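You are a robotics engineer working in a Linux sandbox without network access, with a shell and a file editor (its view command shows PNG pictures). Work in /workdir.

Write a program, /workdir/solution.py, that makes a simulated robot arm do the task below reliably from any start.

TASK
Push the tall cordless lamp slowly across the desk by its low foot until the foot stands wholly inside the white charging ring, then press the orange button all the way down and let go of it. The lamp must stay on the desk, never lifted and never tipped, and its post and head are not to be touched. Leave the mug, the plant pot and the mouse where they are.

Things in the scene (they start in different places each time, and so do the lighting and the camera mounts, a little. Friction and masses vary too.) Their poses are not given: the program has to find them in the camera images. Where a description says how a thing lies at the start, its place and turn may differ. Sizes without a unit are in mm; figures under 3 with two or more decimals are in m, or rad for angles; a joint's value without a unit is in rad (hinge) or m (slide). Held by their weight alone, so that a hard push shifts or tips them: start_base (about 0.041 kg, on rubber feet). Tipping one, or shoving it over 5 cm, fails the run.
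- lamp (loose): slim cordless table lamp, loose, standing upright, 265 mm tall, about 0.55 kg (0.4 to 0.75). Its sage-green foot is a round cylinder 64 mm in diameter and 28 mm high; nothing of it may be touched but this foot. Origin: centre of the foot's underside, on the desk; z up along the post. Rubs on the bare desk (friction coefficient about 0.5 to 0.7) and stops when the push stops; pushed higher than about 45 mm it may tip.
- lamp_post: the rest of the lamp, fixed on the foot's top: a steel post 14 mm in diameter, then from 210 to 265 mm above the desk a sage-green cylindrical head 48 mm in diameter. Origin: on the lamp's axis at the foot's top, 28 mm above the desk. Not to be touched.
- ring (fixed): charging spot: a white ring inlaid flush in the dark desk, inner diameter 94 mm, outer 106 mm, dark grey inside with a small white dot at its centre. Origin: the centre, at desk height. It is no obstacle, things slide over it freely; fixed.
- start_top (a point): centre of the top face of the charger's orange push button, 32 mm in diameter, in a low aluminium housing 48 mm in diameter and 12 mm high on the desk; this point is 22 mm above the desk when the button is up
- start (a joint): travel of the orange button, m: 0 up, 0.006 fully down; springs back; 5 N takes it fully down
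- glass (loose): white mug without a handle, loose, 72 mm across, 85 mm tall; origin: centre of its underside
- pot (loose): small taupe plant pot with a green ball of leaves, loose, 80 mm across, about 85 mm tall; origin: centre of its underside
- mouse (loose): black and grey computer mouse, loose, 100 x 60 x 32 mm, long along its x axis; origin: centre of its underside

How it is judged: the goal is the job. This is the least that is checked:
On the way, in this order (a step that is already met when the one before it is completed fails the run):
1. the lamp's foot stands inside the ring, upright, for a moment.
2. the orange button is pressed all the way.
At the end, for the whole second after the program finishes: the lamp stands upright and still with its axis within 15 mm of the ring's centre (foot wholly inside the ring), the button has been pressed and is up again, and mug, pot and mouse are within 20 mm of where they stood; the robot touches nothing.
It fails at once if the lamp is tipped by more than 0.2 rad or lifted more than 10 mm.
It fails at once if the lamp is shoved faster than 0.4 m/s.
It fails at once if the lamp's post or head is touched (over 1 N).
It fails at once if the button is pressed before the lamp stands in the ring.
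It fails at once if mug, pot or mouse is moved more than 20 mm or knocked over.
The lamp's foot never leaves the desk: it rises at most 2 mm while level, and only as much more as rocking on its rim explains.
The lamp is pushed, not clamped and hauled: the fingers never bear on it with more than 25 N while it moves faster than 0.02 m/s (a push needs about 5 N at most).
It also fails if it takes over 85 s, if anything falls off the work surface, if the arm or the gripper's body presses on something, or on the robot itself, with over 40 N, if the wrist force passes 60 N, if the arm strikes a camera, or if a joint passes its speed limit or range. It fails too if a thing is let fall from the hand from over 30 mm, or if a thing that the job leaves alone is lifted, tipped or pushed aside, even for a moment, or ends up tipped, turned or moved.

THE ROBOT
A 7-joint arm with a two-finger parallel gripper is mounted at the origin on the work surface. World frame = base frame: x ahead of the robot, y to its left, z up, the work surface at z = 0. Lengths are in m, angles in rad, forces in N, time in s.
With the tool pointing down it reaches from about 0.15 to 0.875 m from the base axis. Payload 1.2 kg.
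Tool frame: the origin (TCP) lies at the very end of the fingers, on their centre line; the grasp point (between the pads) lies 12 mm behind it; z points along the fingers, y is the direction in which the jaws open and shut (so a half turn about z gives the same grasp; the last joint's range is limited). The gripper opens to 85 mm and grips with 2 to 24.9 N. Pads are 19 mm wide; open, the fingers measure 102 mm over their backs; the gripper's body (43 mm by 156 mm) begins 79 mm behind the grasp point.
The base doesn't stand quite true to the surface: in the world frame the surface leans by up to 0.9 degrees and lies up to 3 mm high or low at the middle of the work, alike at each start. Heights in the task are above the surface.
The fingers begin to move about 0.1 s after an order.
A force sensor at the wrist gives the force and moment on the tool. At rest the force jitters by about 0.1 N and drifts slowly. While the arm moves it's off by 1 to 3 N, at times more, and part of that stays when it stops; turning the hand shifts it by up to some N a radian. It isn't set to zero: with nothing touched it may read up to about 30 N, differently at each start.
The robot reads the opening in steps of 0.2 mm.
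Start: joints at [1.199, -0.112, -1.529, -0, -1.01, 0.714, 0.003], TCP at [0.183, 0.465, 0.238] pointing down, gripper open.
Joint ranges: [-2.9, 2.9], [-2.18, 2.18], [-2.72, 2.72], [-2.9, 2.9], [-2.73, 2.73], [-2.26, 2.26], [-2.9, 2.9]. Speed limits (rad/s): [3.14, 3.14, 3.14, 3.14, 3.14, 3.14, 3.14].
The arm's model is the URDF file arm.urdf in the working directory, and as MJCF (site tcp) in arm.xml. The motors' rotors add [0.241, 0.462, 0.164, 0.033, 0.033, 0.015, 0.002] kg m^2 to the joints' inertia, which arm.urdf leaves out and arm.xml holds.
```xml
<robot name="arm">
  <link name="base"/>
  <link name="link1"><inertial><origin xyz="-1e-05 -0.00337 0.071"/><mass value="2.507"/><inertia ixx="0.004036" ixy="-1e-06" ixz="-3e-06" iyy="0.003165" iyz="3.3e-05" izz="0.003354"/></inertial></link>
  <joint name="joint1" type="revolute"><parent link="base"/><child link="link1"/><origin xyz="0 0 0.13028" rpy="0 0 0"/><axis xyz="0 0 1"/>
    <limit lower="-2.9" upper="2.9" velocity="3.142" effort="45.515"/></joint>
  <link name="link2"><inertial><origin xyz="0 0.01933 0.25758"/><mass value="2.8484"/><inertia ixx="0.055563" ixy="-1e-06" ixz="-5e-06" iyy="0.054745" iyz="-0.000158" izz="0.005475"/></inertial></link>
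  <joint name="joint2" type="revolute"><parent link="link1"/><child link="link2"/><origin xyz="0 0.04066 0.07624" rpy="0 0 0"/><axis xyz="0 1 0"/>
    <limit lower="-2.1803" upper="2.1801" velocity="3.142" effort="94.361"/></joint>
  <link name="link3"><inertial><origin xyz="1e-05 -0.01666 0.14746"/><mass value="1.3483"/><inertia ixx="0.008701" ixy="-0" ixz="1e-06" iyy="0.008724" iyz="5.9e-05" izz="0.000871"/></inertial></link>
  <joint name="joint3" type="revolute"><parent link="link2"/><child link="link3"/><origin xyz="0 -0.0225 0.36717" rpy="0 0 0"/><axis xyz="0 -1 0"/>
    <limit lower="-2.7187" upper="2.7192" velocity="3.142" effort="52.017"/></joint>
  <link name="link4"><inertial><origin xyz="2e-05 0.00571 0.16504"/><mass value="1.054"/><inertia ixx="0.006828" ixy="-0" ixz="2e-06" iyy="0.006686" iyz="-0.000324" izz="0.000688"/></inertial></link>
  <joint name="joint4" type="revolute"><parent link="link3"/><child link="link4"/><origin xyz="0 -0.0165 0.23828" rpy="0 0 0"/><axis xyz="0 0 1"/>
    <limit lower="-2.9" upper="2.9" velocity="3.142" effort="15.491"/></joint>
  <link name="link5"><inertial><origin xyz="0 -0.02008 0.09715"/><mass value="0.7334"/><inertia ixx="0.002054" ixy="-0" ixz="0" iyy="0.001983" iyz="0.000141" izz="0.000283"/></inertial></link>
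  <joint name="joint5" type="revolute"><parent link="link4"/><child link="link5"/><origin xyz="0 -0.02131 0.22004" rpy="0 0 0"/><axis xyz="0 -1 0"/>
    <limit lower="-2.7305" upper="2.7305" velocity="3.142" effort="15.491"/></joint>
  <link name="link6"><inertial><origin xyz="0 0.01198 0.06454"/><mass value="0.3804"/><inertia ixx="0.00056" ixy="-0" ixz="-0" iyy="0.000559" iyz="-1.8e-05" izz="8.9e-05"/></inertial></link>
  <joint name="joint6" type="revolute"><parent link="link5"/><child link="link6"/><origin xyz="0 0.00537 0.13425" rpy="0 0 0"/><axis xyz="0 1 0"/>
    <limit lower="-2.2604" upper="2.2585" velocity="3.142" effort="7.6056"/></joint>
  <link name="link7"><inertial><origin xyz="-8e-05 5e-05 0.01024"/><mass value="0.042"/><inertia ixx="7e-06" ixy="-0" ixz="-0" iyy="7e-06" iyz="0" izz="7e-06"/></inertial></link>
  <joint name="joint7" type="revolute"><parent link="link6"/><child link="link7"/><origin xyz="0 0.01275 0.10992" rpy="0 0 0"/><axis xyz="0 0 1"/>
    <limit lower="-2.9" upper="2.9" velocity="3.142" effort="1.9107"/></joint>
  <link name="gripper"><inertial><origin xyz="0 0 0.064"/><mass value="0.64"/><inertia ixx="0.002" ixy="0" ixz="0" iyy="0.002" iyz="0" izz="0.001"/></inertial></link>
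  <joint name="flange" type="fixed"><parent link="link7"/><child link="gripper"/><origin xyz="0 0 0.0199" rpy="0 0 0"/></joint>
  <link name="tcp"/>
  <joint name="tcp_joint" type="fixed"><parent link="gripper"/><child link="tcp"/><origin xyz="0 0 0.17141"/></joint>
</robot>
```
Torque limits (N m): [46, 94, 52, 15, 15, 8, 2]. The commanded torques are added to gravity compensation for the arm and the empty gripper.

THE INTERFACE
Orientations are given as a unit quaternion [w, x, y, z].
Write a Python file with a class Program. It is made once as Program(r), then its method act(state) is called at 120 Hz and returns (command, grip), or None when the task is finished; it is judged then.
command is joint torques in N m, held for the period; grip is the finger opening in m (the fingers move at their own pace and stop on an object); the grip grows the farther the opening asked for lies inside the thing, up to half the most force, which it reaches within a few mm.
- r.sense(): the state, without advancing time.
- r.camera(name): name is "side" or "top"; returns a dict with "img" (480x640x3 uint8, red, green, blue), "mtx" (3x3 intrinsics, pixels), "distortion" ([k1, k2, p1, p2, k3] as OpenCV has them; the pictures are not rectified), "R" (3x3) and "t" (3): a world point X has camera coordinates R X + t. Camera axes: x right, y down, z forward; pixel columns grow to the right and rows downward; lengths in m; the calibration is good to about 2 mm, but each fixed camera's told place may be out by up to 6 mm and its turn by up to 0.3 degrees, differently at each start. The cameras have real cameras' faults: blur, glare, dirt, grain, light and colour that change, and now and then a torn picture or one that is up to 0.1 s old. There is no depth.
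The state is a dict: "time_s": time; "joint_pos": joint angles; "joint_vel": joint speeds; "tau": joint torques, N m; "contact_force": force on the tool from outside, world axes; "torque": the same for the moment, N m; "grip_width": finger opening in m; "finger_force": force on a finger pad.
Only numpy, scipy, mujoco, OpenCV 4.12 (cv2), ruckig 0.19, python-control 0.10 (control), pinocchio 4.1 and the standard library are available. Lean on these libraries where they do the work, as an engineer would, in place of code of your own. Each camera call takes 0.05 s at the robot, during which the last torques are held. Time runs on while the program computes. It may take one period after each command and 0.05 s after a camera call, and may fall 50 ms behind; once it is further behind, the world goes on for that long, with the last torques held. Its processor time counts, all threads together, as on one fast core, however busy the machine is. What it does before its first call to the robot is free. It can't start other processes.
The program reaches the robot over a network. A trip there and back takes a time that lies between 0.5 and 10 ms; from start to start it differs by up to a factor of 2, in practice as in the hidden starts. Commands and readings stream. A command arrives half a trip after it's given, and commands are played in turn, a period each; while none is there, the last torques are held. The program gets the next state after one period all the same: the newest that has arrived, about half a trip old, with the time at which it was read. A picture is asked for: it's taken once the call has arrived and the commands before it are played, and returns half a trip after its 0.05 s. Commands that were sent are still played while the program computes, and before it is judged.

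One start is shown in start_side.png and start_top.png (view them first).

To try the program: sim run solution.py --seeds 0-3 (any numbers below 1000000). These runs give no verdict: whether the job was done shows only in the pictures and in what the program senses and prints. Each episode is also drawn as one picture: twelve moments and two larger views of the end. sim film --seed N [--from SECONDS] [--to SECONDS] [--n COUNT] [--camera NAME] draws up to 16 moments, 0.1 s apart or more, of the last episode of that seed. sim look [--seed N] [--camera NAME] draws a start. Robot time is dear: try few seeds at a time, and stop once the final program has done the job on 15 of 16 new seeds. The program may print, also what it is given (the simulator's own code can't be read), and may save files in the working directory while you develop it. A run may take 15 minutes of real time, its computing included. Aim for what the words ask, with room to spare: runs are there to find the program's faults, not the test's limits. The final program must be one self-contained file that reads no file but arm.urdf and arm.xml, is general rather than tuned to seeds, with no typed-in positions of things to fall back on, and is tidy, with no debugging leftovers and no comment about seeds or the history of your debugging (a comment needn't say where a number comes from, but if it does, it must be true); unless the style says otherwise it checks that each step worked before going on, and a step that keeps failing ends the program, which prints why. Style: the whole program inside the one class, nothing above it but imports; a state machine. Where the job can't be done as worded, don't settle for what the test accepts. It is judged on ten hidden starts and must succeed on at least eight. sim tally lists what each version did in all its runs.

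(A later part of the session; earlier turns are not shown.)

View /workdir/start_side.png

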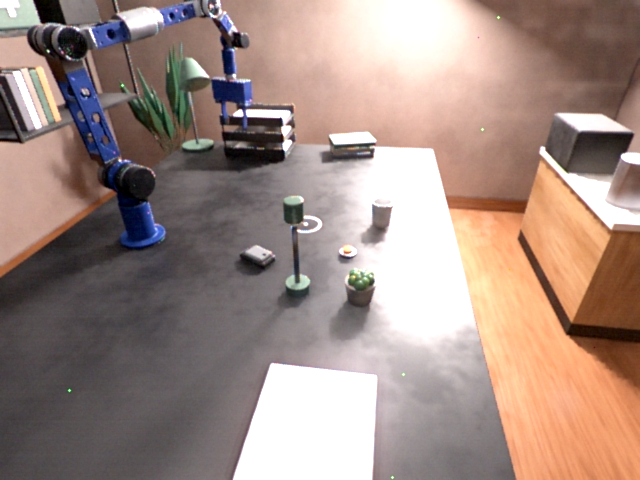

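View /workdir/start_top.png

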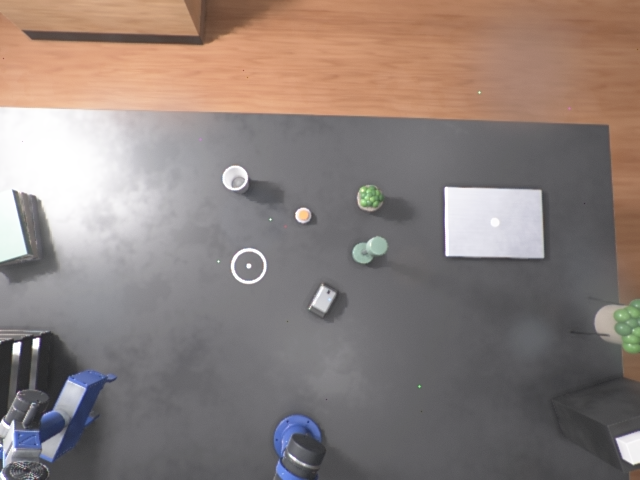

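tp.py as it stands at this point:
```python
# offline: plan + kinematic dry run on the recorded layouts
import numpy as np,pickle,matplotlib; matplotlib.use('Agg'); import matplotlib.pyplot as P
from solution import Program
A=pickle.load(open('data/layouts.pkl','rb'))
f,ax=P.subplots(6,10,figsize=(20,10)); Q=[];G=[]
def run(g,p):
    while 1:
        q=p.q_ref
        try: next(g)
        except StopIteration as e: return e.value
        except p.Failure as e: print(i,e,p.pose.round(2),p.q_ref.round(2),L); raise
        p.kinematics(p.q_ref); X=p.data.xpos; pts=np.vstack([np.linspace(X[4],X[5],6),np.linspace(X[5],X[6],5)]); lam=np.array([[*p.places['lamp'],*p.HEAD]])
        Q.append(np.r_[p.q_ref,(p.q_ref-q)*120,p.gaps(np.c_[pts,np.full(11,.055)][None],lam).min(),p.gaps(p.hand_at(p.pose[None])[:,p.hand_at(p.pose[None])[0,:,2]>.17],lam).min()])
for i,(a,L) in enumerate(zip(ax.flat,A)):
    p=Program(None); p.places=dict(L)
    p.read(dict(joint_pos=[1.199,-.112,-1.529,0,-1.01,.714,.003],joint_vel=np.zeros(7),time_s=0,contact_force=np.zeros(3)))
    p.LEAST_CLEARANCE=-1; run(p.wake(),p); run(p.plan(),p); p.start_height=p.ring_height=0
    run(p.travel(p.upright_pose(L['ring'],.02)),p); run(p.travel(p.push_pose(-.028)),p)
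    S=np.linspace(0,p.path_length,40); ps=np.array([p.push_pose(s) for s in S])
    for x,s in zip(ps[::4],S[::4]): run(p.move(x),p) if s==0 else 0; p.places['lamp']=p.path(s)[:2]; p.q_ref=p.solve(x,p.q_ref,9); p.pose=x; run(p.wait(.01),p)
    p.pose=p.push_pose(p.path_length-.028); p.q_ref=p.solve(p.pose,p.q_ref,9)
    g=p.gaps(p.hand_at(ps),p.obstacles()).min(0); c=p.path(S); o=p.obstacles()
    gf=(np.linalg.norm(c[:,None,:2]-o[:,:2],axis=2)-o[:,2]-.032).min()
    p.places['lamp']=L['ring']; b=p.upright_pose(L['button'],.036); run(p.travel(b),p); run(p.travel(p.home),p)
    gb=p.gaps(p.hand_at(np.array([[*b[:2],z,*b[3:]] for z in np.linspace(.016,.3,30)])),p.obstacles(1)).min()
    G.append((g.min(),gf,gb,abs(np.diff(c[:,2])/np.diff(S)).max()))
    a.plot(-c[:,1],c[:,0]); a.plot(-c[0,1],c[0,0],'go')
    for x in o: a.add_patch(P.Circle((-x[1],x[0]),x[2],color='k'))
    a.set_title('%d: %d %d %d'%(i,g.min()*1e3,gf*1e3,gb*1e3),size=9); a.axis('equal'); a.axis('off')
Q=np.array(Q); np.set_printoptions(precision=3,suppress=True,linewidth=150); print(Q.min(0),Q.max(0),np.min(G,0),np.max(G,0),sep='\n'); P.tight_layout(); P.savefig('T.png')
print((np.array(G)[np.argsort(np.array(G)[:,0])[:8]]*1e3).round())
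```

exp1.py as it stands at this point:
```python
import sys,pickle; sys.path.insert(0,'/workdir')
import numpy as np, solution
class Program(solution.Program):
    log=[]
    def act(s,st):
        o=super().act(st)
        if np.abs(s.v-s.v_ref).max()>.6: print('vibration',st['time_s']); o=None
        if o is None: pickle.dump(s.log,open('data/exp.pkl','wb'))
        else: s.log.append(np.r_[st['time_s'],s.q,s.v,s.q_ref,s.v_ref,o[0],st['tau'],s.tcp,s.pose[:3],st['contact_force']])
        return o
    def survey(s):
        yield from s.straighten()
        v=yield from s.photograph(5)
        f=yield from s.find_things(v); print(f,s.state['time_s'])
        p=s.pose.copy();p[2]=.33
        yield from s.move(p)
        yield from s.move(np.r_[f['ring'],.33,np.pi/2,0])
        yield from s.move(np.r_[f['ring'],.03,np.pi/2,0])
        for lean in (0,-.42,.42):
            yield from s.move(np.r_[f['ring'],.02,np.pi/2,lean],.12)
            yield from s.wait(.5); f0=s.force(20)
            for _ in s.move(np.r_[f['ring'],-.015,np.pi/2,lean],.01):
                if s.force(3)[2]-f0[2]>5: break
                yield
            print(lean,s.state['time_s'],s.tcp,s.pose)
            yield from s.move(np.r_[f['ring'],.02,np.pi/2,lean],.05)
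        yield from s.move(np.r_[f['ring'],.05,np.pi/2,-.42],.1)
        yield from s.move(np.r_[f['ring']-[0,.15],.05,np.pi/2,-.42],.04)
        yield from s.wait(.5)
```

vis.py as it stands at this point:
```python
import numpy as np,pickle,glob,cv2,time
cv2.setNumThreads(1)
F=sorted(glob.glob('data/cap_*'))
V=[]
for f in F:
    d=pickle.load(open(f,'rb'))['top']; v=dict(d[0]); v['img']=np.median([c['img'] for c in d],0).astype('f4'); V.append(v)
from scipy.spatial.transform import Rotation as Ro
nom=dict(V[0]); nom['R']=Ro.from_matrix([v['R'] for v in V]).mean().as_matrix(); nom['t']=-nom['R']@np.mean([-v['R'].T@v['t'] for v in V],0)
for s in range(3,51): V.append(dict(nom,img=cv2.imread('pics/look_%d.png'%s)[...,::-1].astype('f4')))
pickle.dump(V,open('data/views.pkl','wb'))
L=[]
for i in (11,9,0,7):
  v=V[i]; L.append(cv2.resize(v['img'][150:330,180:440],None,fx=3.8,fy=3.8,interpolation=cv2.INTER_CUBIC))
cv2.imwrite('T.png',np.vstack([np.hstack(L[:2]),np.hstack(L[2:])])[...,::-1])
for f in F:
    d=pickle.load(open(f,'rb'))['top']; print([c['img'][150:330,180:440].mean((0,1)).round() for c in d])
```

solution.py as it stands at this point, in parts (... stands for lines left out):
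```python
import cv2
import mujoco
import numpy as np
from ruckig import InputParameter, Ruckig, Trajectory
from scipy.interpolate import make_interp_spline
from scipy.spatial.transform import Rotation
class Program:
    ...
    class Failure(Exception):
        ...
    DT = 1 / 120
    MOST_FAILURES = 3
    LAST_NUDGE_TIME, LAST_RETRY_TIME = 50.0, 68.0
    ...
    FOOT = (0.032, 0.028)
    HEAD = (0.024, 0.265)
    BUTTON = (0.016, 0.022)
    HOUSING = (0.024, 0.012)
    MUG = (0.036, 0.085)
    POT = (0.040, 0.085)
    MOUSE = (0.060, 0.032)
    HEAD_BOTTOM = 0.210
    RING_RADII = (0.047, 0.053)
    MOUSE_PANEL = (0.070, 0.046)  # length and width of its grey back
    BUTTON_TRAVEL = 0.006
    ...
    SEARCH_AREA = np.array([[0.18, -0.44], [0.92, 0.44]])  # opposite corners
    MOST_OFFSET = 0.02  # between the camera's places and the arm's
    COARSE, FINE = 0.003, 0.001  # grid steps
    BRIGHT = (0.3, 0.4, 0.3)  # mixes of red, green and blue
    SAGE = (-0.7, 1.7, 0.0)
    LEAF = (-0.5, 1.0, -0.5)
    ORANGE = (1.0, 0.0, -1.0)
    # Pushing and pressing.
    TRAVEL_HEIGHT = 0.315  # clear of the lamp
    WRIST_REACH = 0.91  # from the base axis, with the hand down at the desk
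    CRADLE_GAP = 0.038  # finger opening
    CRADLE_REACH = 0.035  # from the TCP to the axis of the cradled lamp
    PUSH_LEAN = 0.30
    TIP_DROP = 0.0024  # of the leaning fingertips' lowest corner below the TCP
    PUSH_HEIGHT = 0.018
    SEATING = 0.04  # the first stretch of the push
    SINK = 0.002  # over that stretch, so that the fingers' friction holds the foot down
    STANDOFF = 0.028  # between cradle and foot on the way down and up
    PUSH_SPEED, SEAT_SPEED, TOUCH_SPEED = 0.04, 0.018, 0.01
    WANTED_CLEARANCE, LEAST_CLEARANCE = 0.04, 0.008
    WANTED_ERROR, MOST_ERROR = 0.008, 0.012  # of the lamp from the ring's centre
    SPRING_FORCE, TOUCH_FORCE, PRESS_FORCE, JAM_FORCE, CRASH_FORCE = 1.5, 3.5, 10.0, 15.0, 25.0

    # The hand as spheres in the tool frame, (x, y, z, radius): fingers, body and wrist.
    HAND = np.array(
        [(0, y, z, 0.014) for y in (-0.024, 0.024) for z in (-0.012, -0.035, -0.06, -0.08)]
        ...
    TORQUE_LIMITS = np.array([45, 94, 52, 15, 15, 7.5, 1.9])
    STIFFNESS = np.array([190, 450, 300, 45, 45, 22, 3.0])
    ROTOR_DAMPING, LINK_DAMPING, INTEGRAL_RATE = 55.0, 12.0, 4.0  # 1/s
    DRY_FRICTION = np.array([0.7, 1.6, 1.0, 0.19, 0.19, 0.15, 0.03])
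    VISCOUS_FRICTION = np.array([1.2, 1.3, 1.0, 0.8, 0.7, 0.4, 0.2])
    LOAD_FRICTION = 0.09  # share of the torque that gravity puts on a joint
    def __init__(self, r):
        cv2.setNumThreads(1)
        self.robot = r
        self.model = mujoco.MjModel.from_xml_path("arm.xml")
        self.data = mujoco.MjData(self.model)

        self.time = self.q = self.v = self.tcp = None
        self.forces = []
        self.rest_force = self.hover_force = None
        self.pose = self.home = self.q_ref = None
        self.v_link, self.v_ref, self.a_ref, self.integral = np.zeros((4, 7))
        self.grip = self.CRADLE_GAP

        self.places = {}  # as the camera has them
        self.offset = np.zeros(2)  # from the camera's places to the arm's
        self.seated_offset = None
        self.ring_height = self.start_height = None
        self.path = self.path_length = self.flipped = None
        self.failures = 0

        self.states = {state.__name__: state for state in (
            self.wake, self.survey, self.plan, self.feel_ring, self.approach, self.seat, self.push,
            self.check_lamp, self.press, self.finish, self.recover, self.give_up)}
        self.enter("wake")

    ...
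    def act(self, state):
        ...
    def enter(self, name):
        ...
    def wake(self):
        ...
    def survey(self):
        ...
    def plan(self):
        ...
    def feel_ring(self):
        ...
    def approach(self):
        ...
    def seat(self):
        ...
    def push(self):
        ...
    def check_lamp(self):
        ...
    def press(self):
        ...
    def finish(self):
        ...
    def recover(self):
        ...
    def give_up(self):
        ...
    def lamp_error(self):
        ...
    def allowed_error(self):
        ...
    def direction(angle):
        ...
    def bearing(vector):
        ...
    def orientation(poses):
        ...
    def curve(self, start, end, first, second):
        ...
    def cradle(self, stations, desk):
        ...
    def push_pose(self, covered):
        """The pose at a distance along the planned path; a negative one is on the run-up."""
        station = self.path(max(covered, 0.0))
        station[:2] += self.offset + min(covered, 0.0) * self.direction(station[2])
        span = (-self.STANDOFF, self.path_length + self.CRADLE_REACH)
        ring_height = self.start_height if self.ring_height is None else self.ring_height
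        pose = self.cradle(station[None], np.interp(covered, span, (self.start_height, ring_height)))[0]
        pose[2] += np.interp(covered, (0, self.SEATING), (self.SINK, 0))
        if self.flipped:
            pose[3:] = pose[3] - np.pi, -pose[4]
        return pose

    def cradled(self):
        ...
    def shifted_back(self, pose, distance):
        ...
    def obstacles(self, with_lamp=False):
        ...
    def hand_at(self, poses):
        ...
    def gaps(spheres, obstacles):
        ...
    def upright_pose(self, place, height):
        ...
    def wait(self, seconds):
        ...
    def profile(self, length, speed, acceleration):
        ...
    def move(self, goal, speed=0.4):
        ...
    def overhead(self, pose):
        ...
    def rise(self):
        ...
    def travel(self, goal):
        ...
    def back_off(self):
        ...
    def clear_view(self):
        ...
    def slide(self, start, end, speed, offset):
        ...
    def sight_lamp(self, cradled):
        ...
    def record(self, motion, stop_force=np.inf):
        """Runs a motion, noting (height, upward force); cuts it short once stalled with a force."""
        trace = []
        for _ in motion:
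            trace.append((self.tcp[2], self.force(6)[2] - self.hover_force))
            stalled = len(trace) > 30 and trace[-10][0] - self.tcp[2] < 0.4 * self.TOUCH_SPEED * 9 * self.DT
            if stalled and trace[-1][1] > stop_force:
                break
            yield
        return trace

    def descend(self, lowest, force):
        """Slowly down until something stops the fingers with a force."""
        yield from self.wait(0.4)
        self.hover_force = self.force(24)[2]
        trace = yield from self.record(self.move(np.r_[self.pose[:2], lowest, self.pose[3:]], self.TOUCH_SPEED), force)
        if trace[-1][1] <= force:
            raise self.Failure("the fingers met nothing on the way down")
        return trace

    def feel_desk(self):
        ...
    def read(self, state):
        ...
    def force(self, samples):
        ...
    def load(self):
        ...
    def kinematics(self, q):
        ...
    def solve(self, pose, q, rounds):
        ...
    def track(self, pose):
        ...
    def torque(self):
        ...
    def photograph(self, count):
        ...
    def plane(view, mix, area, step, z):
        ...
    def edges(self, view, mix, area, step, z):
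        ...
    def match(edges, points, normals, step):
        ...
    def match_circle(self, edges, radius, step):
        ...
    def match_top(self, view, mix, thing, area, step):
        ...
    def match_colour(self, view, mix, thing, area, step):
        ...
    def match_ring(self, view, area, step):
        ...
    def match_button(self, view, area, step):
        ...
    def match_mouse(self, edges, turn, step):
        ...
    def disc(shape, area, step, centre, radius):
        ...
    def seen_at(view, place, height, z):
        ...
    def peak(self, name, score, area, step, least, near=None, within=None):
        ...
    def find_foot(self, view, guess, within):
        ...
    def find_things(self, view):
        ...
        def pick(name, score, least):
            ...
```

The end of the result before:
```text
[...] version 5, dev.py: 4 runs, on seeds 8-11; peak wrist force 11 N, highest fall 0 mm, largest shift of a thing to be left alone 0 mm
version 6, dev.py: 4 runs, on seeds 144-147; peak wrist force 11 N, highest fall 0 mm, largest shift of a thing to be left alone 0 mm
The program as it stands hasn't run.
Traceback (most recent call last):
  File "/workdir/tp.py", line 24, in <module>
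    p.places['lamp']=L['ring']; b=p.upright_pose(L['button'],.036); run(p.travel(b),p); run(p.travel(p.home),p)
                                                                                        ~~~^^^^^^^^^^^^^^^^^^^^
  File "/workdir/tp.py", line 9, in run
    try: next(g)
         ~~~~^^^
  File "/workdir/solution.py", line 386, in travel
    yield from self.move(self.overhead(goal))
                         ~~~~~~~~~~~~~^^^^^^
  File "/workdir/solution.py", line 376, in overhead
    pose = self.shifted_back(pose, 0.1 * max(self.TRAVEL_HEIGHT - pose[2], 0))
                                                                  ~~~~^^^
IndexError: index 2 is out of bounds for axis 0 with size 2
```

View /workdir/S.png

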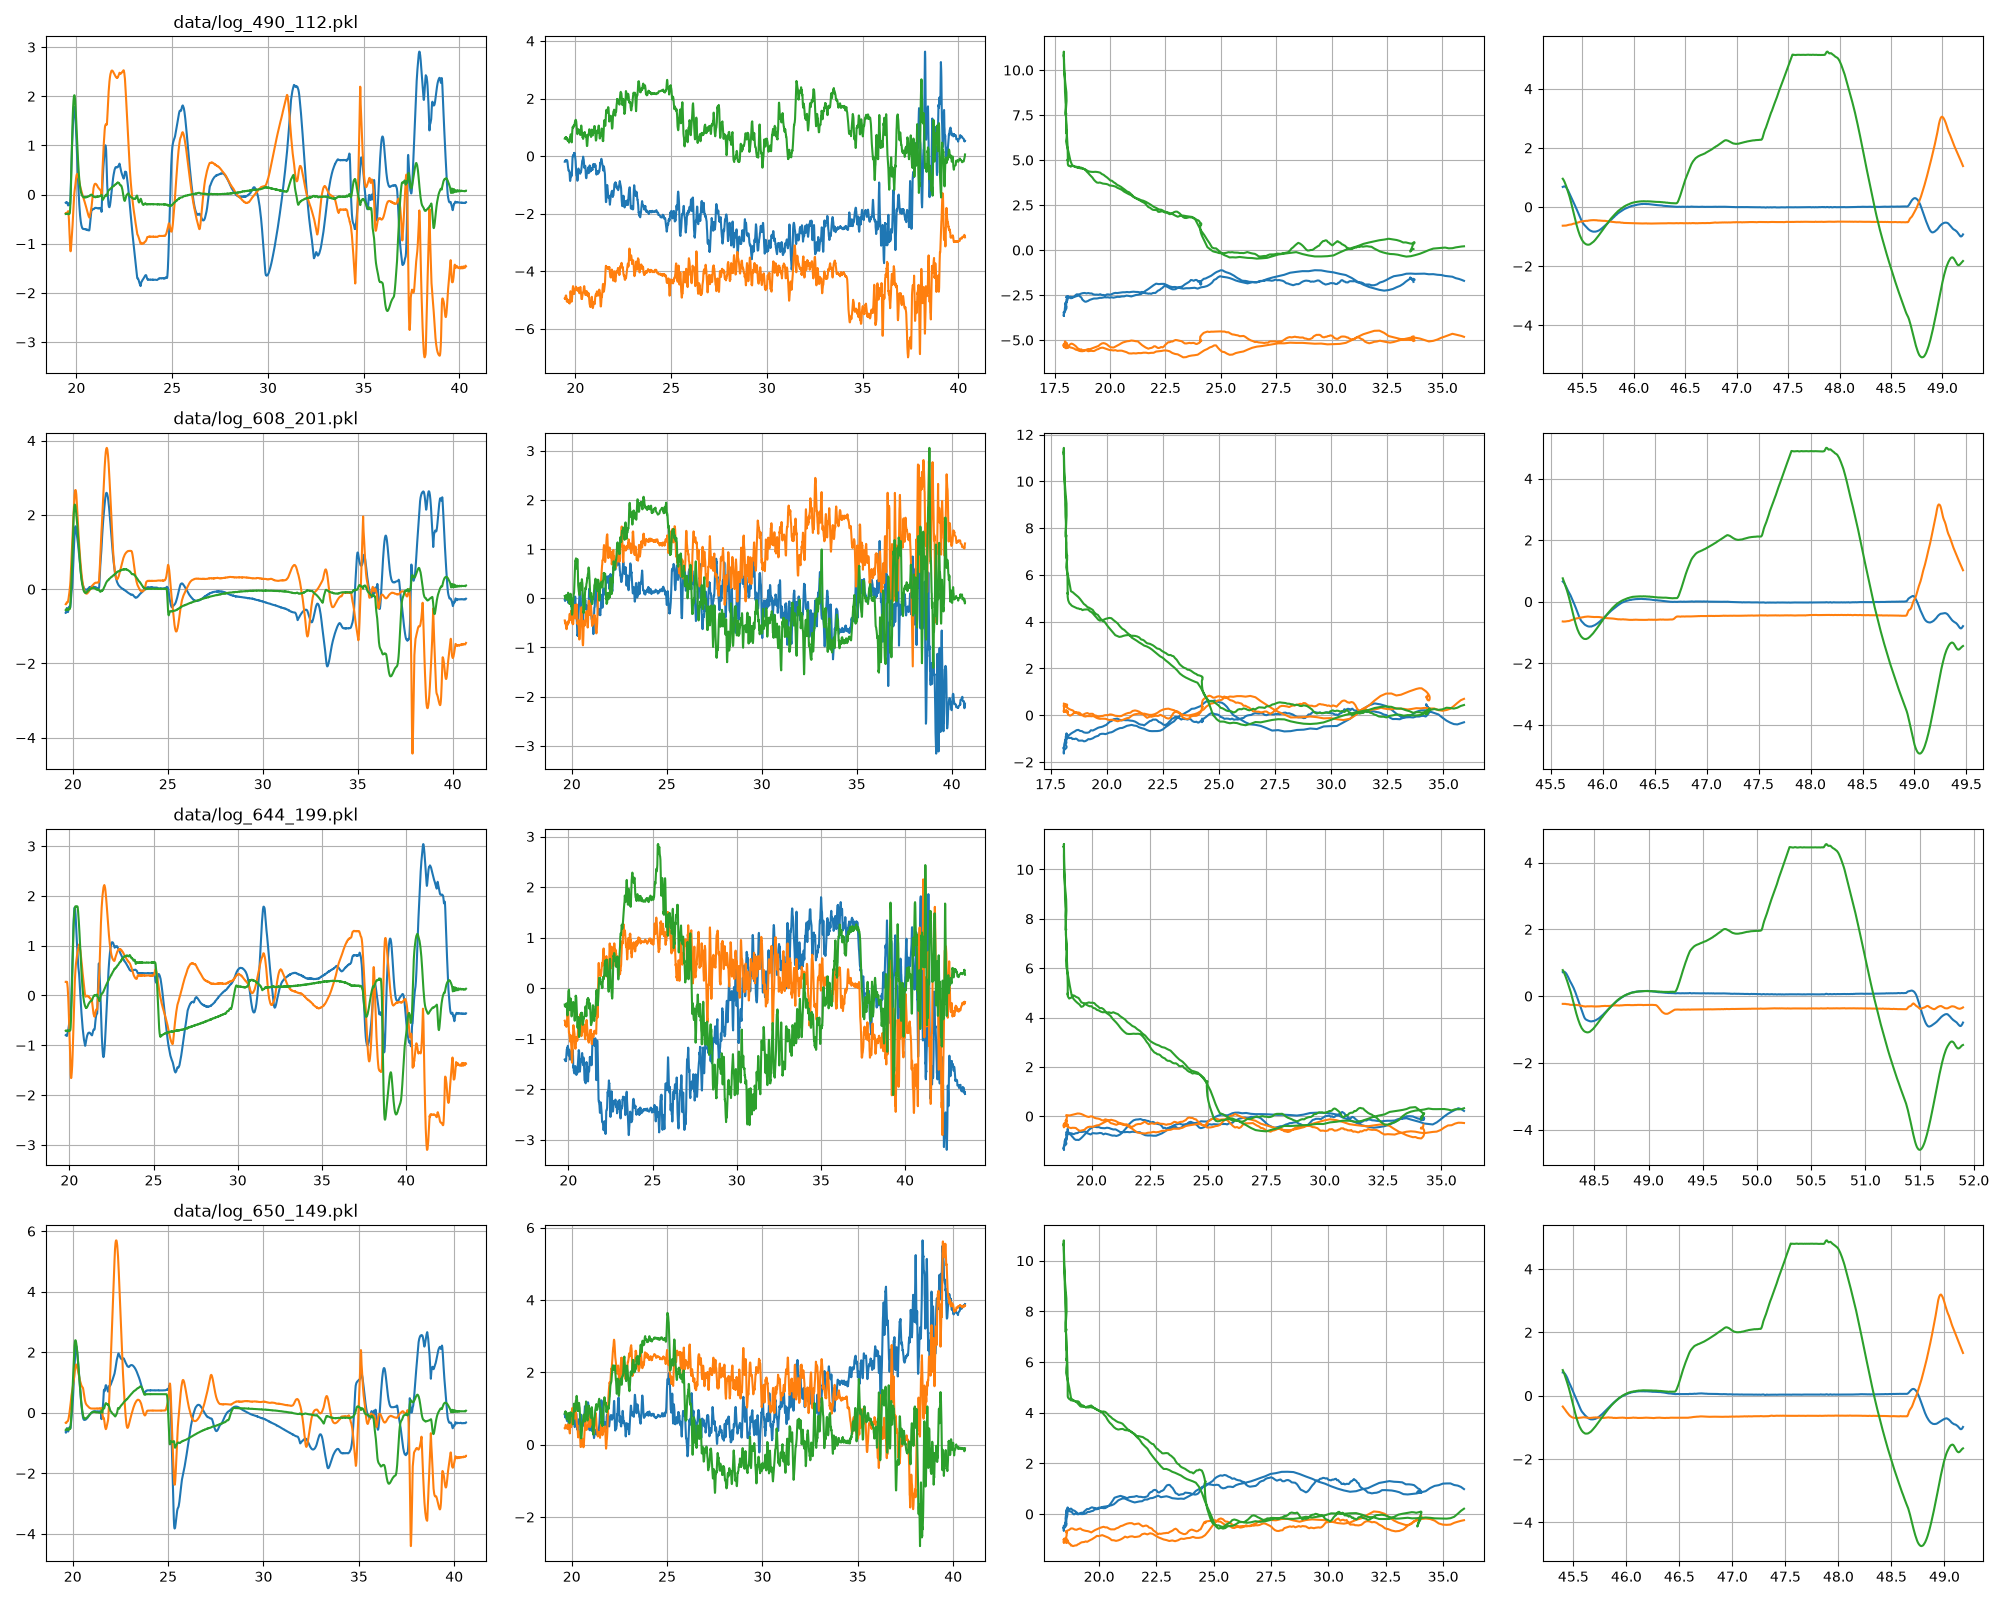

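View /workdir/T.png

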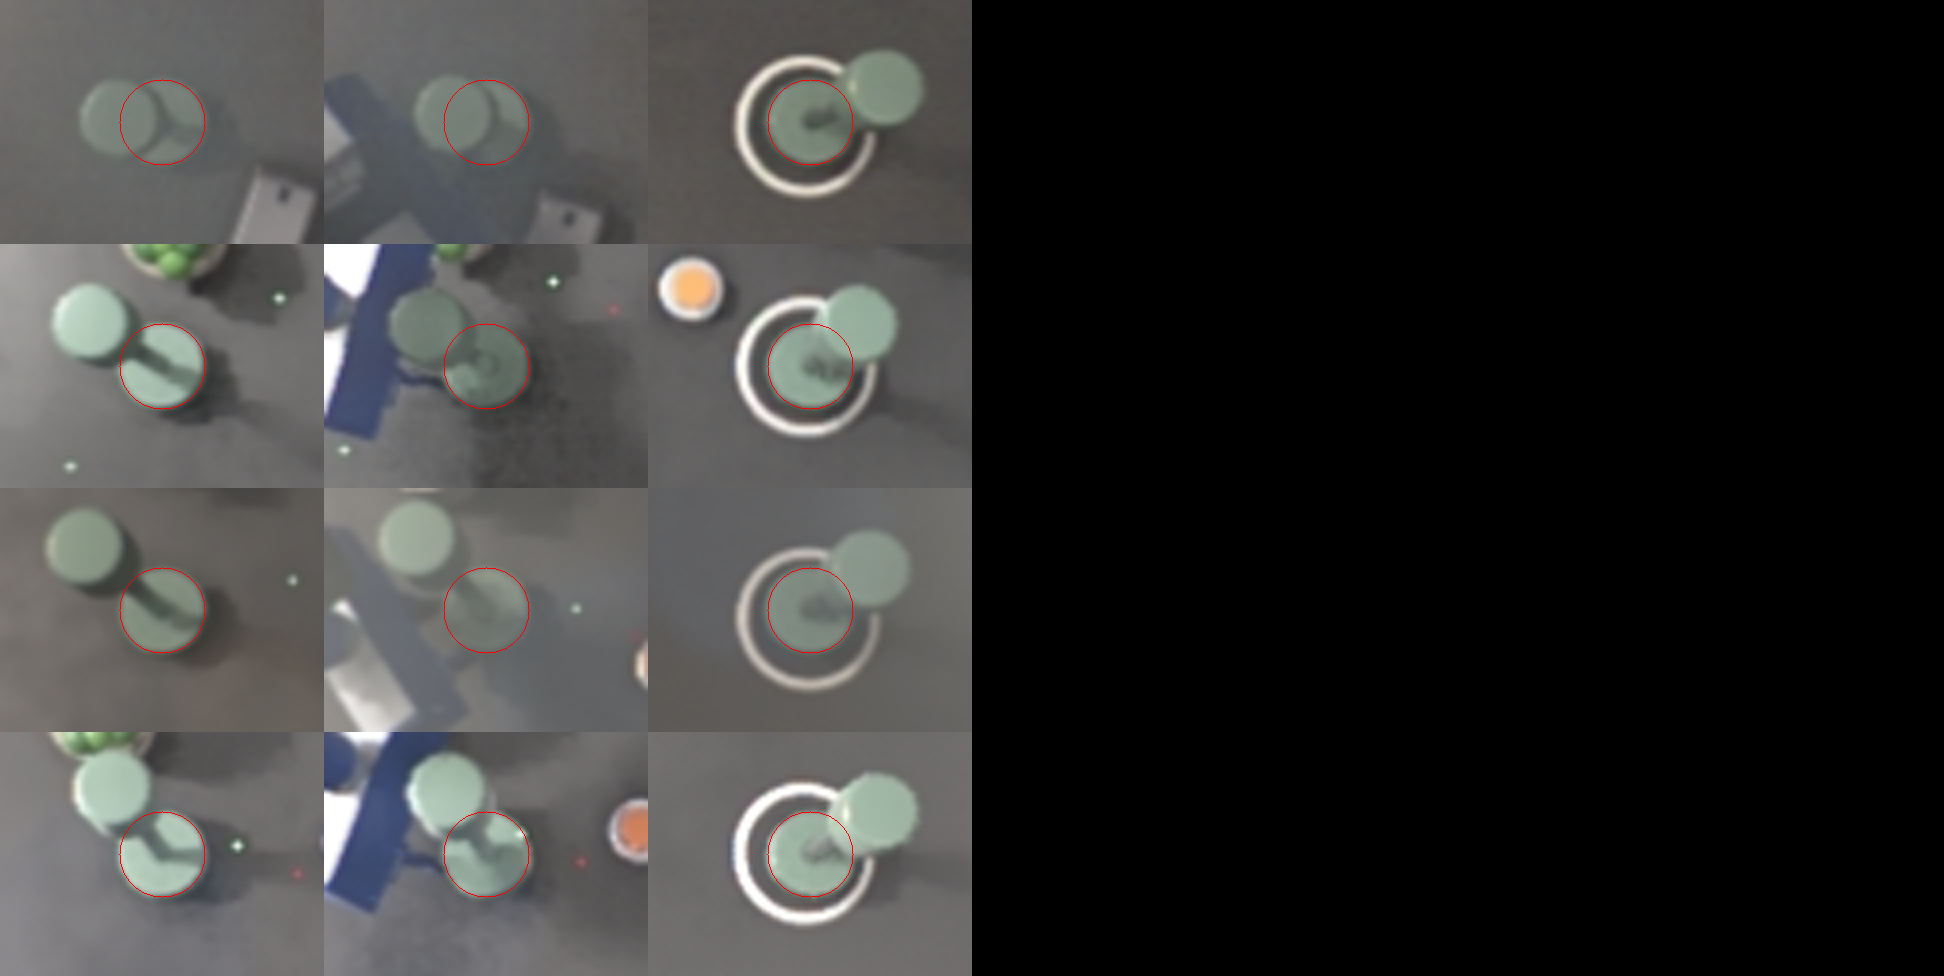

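```bash
cd /workdir; python - <<'E'
s=open('solution.py').read()
s=s.replace("self.rest_force = self.hover_force = None","self.rest_force = None").replace("self.force(6)[2] - self.hover_force","self.force(6)[2] - self.rest_force[2]").replace("self.hover_force = self.force(24)[2]","self.rest_force = self.force(24)")
s=s.replace("    PUSH_HEIGHT = 0.018\n","    PUSH_HEIGHT = 0.016  # of the TCP at the end of the push\n").replace("    SINK = 0.002  # over that stretch, so that the fingers' friction holds the foot down\n","    SINK = 0.002  # over that stretch and again over the rest: the fingers' friction holds the foot down\n")
s=s.replace("        pose[2] += np.interp(covered, (0, self.SEATING), (self.SINK, 0))\n","        pose[2] += self.SINK * np.interp(covered, (0, self.SEATING, self.SEATING + self.path_length), (2, 1, 0))\n")
s=s.replace("# of the TCP at the end of the push","# of the TCP, at its lowest")
open('solution.py','w').write(s)
t=open('tp.py').read()
t=t.replace("; run(p.travel(p.home),p)","").replace("p.places['lamp']=L['ring'];","p.places['lamp']=L['ring']; run(p.clear_view(),p);")
t=t.replace("f,ax=P","""import sys
if len(sys.argv)>1:
    rg=np.random.default_rng(0); B=[]
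    while len(B)<400:
        a,b,c,d,e,f=[A[k] for k in rg.integers(60,size=6)]
        L=dict(lamp=a['lamp'],ring=b['ring'],button=c['button'],mouse=d['mouse'],pot=e['pot'],mug=f['mug'])
        if L['lamp'][1]*L['ring'][1]>0 or L['pot'][1]*L['mug'][1]>0: continue
        if all(np.linalg.norm(L[m]-L[n])>=min(np.linalg.norm(x[m]-x[n]) for x in A)-.01 for m in L for n in L): B.append(L)
    B.sort(key=lambda L:-np.linalg.norm(L['lamp'])); A=B
f,ax=P""").replace("zip(ax.flat,A)","zip(list(ax.flat)*9,A)").replace("p.LEAST_CLEARANCE=-1; ","")
open('tp.py','w').write(t)
E
cat > mix.py <<'E'
import pickle,numpy as np,cv2,glob
from solution import Program
cv2.setNumThreads(1)
p=Program(None); op=p.peak; got={}
def peak(n,sc,area,step,least,*a):
    r=op(n,sc,area,step,-1,*a); got[n]=sc[tuple(np.round((r-area[0])/step).astype(int))]; return r
p.peak=peak
def run(g):
    while 1:
        try: next(g)
        except StopIteration as e: return e.value
V=[v for f in sorted(glob.glob('data/v_*')) for v in pickle.load(open(f,'rb'))]
for v,L in zip(pickle.load(open('data/views.pkl','rb')),pickle.load(open('data/layouts.pkl','rb'))): V.append(dict(v,img=cv2.undistort(v['img'],v['mtx'],v['distortion']),guess=L['lamp']))
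ref=None
for m in [(-.7,1.7,0),(-1.2,2.2,-.3),(-1.3,2.1,-.4),(-1.4,2,-.4),(-1.5,2,-.5)]:
    p.SAGE=m; S=[];R=[]
    for v in V: v['img']=v['img'].astype('f4'); R.append(run(p.find_foot(v,v['guess'],.03))); S.append(got['lamp'])
    R=np.array(R); ref=R if ref is None else ref; S=np.array(S); print(m,S[:12].round(2),np.sort(S[12:])[:5].round(2),S[23].round(2),np.sort(np.linalg.norm(R-ref,axis=1)*1e3)[-4:].round(1))
E
python mix.py & python tp.py & python tp.py r > r.txt 2>&1; wait; cat r.txt
```

```text
(-0.7, 1.7, 0) [0.63 0.59 0.73 0.74 0.49 0.69 0.77 0.71 0.67 0.76 0.66 0.69] [0.61 0.61 0.63 0.66 0.66] 0.74 [0. 0. 0. 0.]
(-1.2, 2.2, -0.3) [0.65 0.59 0.74 0.77 0.55 0.7  0.8  0.75 0.7  0.76 0.68 0.71] [0.6  0.62 0.64 0.65 0.65] 0.72 [1.  1.  1.  1.4]
(-1.3, 2.1, -0.4) [0.65 0.58 0.74 0.79 0.59 0.71 0.82 0.77 0.71 0.75 0.7  0.72] [0.58 0.61 0.61 0.61 0.63] 0.65 [1.  1.  1.  1.4]
(-1.4, 2, -0.4) [0.64 0.56 0.74 0.8  0.62 0.72 0.83 0.78 0.72 0.74 0.71 0.74] [0.49 0.55 0.55 0.57 0.59] 0.49 [1.4 1.4 1.4 3.6]
(-1.5, 2, -0.5) [0.61 0.49 0.71 0.81 0.64 0.73 0.82 0.77 0.73 0.69 0.7  0.74] [0.35 0.44 0.46 0.47 0.48] 0.35 [ 1.4  1.4  2.2 15.7]
[-0.793 -0.474 -1.919 -0.315 -1.27  -0.065 -2.363 -1.115 -0.637 -0.583 -0.281 -0.389 -0.708 -1.41   0.043  0.035]
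[ 1.199  0.804 -0.695  0.315 -0.454  1.4    2.411  1.02   0.71   0.729  0.283  0.486  0.826  1.398  0.944  0.832]
[0.009 0.013 0.037 0.   ]
[0.091 0.097 0.154 6.575]
[[   9.   13.  135. 6575.]
 [  17.   32.  147. 4589.]
 [  18.   20.   86. 5300.]
 [  23.   31.   37. 4422.]
 [  25.   32.  154. 5184.]
 [  29.   34.  105. 2918.]
 [  33.   38.  107. 2455.]
 [  34.   42.  105. 3097.]]
[-0.818 -0.474 -1.914 -0.316 -1.266 -0.169 -2.662 -1.115 -0.623 -0.568 -0.284 -0.379 -0.716 -1.415  0.043  0.035]
[ 1.199  0.927 -0.576  0.315 -0.375  1.499  2.696  1.048  0.71   0.743  0.286  0.495  0.909  1.423  0.944  0.832]
[0.011 0.014 0.039 0.   ]
[0.1   0.107 0.18  7.892]
[[  11.   25.  152. 5645.]
 [  11.   14.   84. 7354.]
 [  12.   27.  136. 7438.]
 [  12.   14.  129. 6195.]
 [  13.   19.  100. 7593.]
 [  15.   20.   73. 4293.]
 [  17.   31.   99. 1546.]
 [  17.   28.  115. 7892.]]
```

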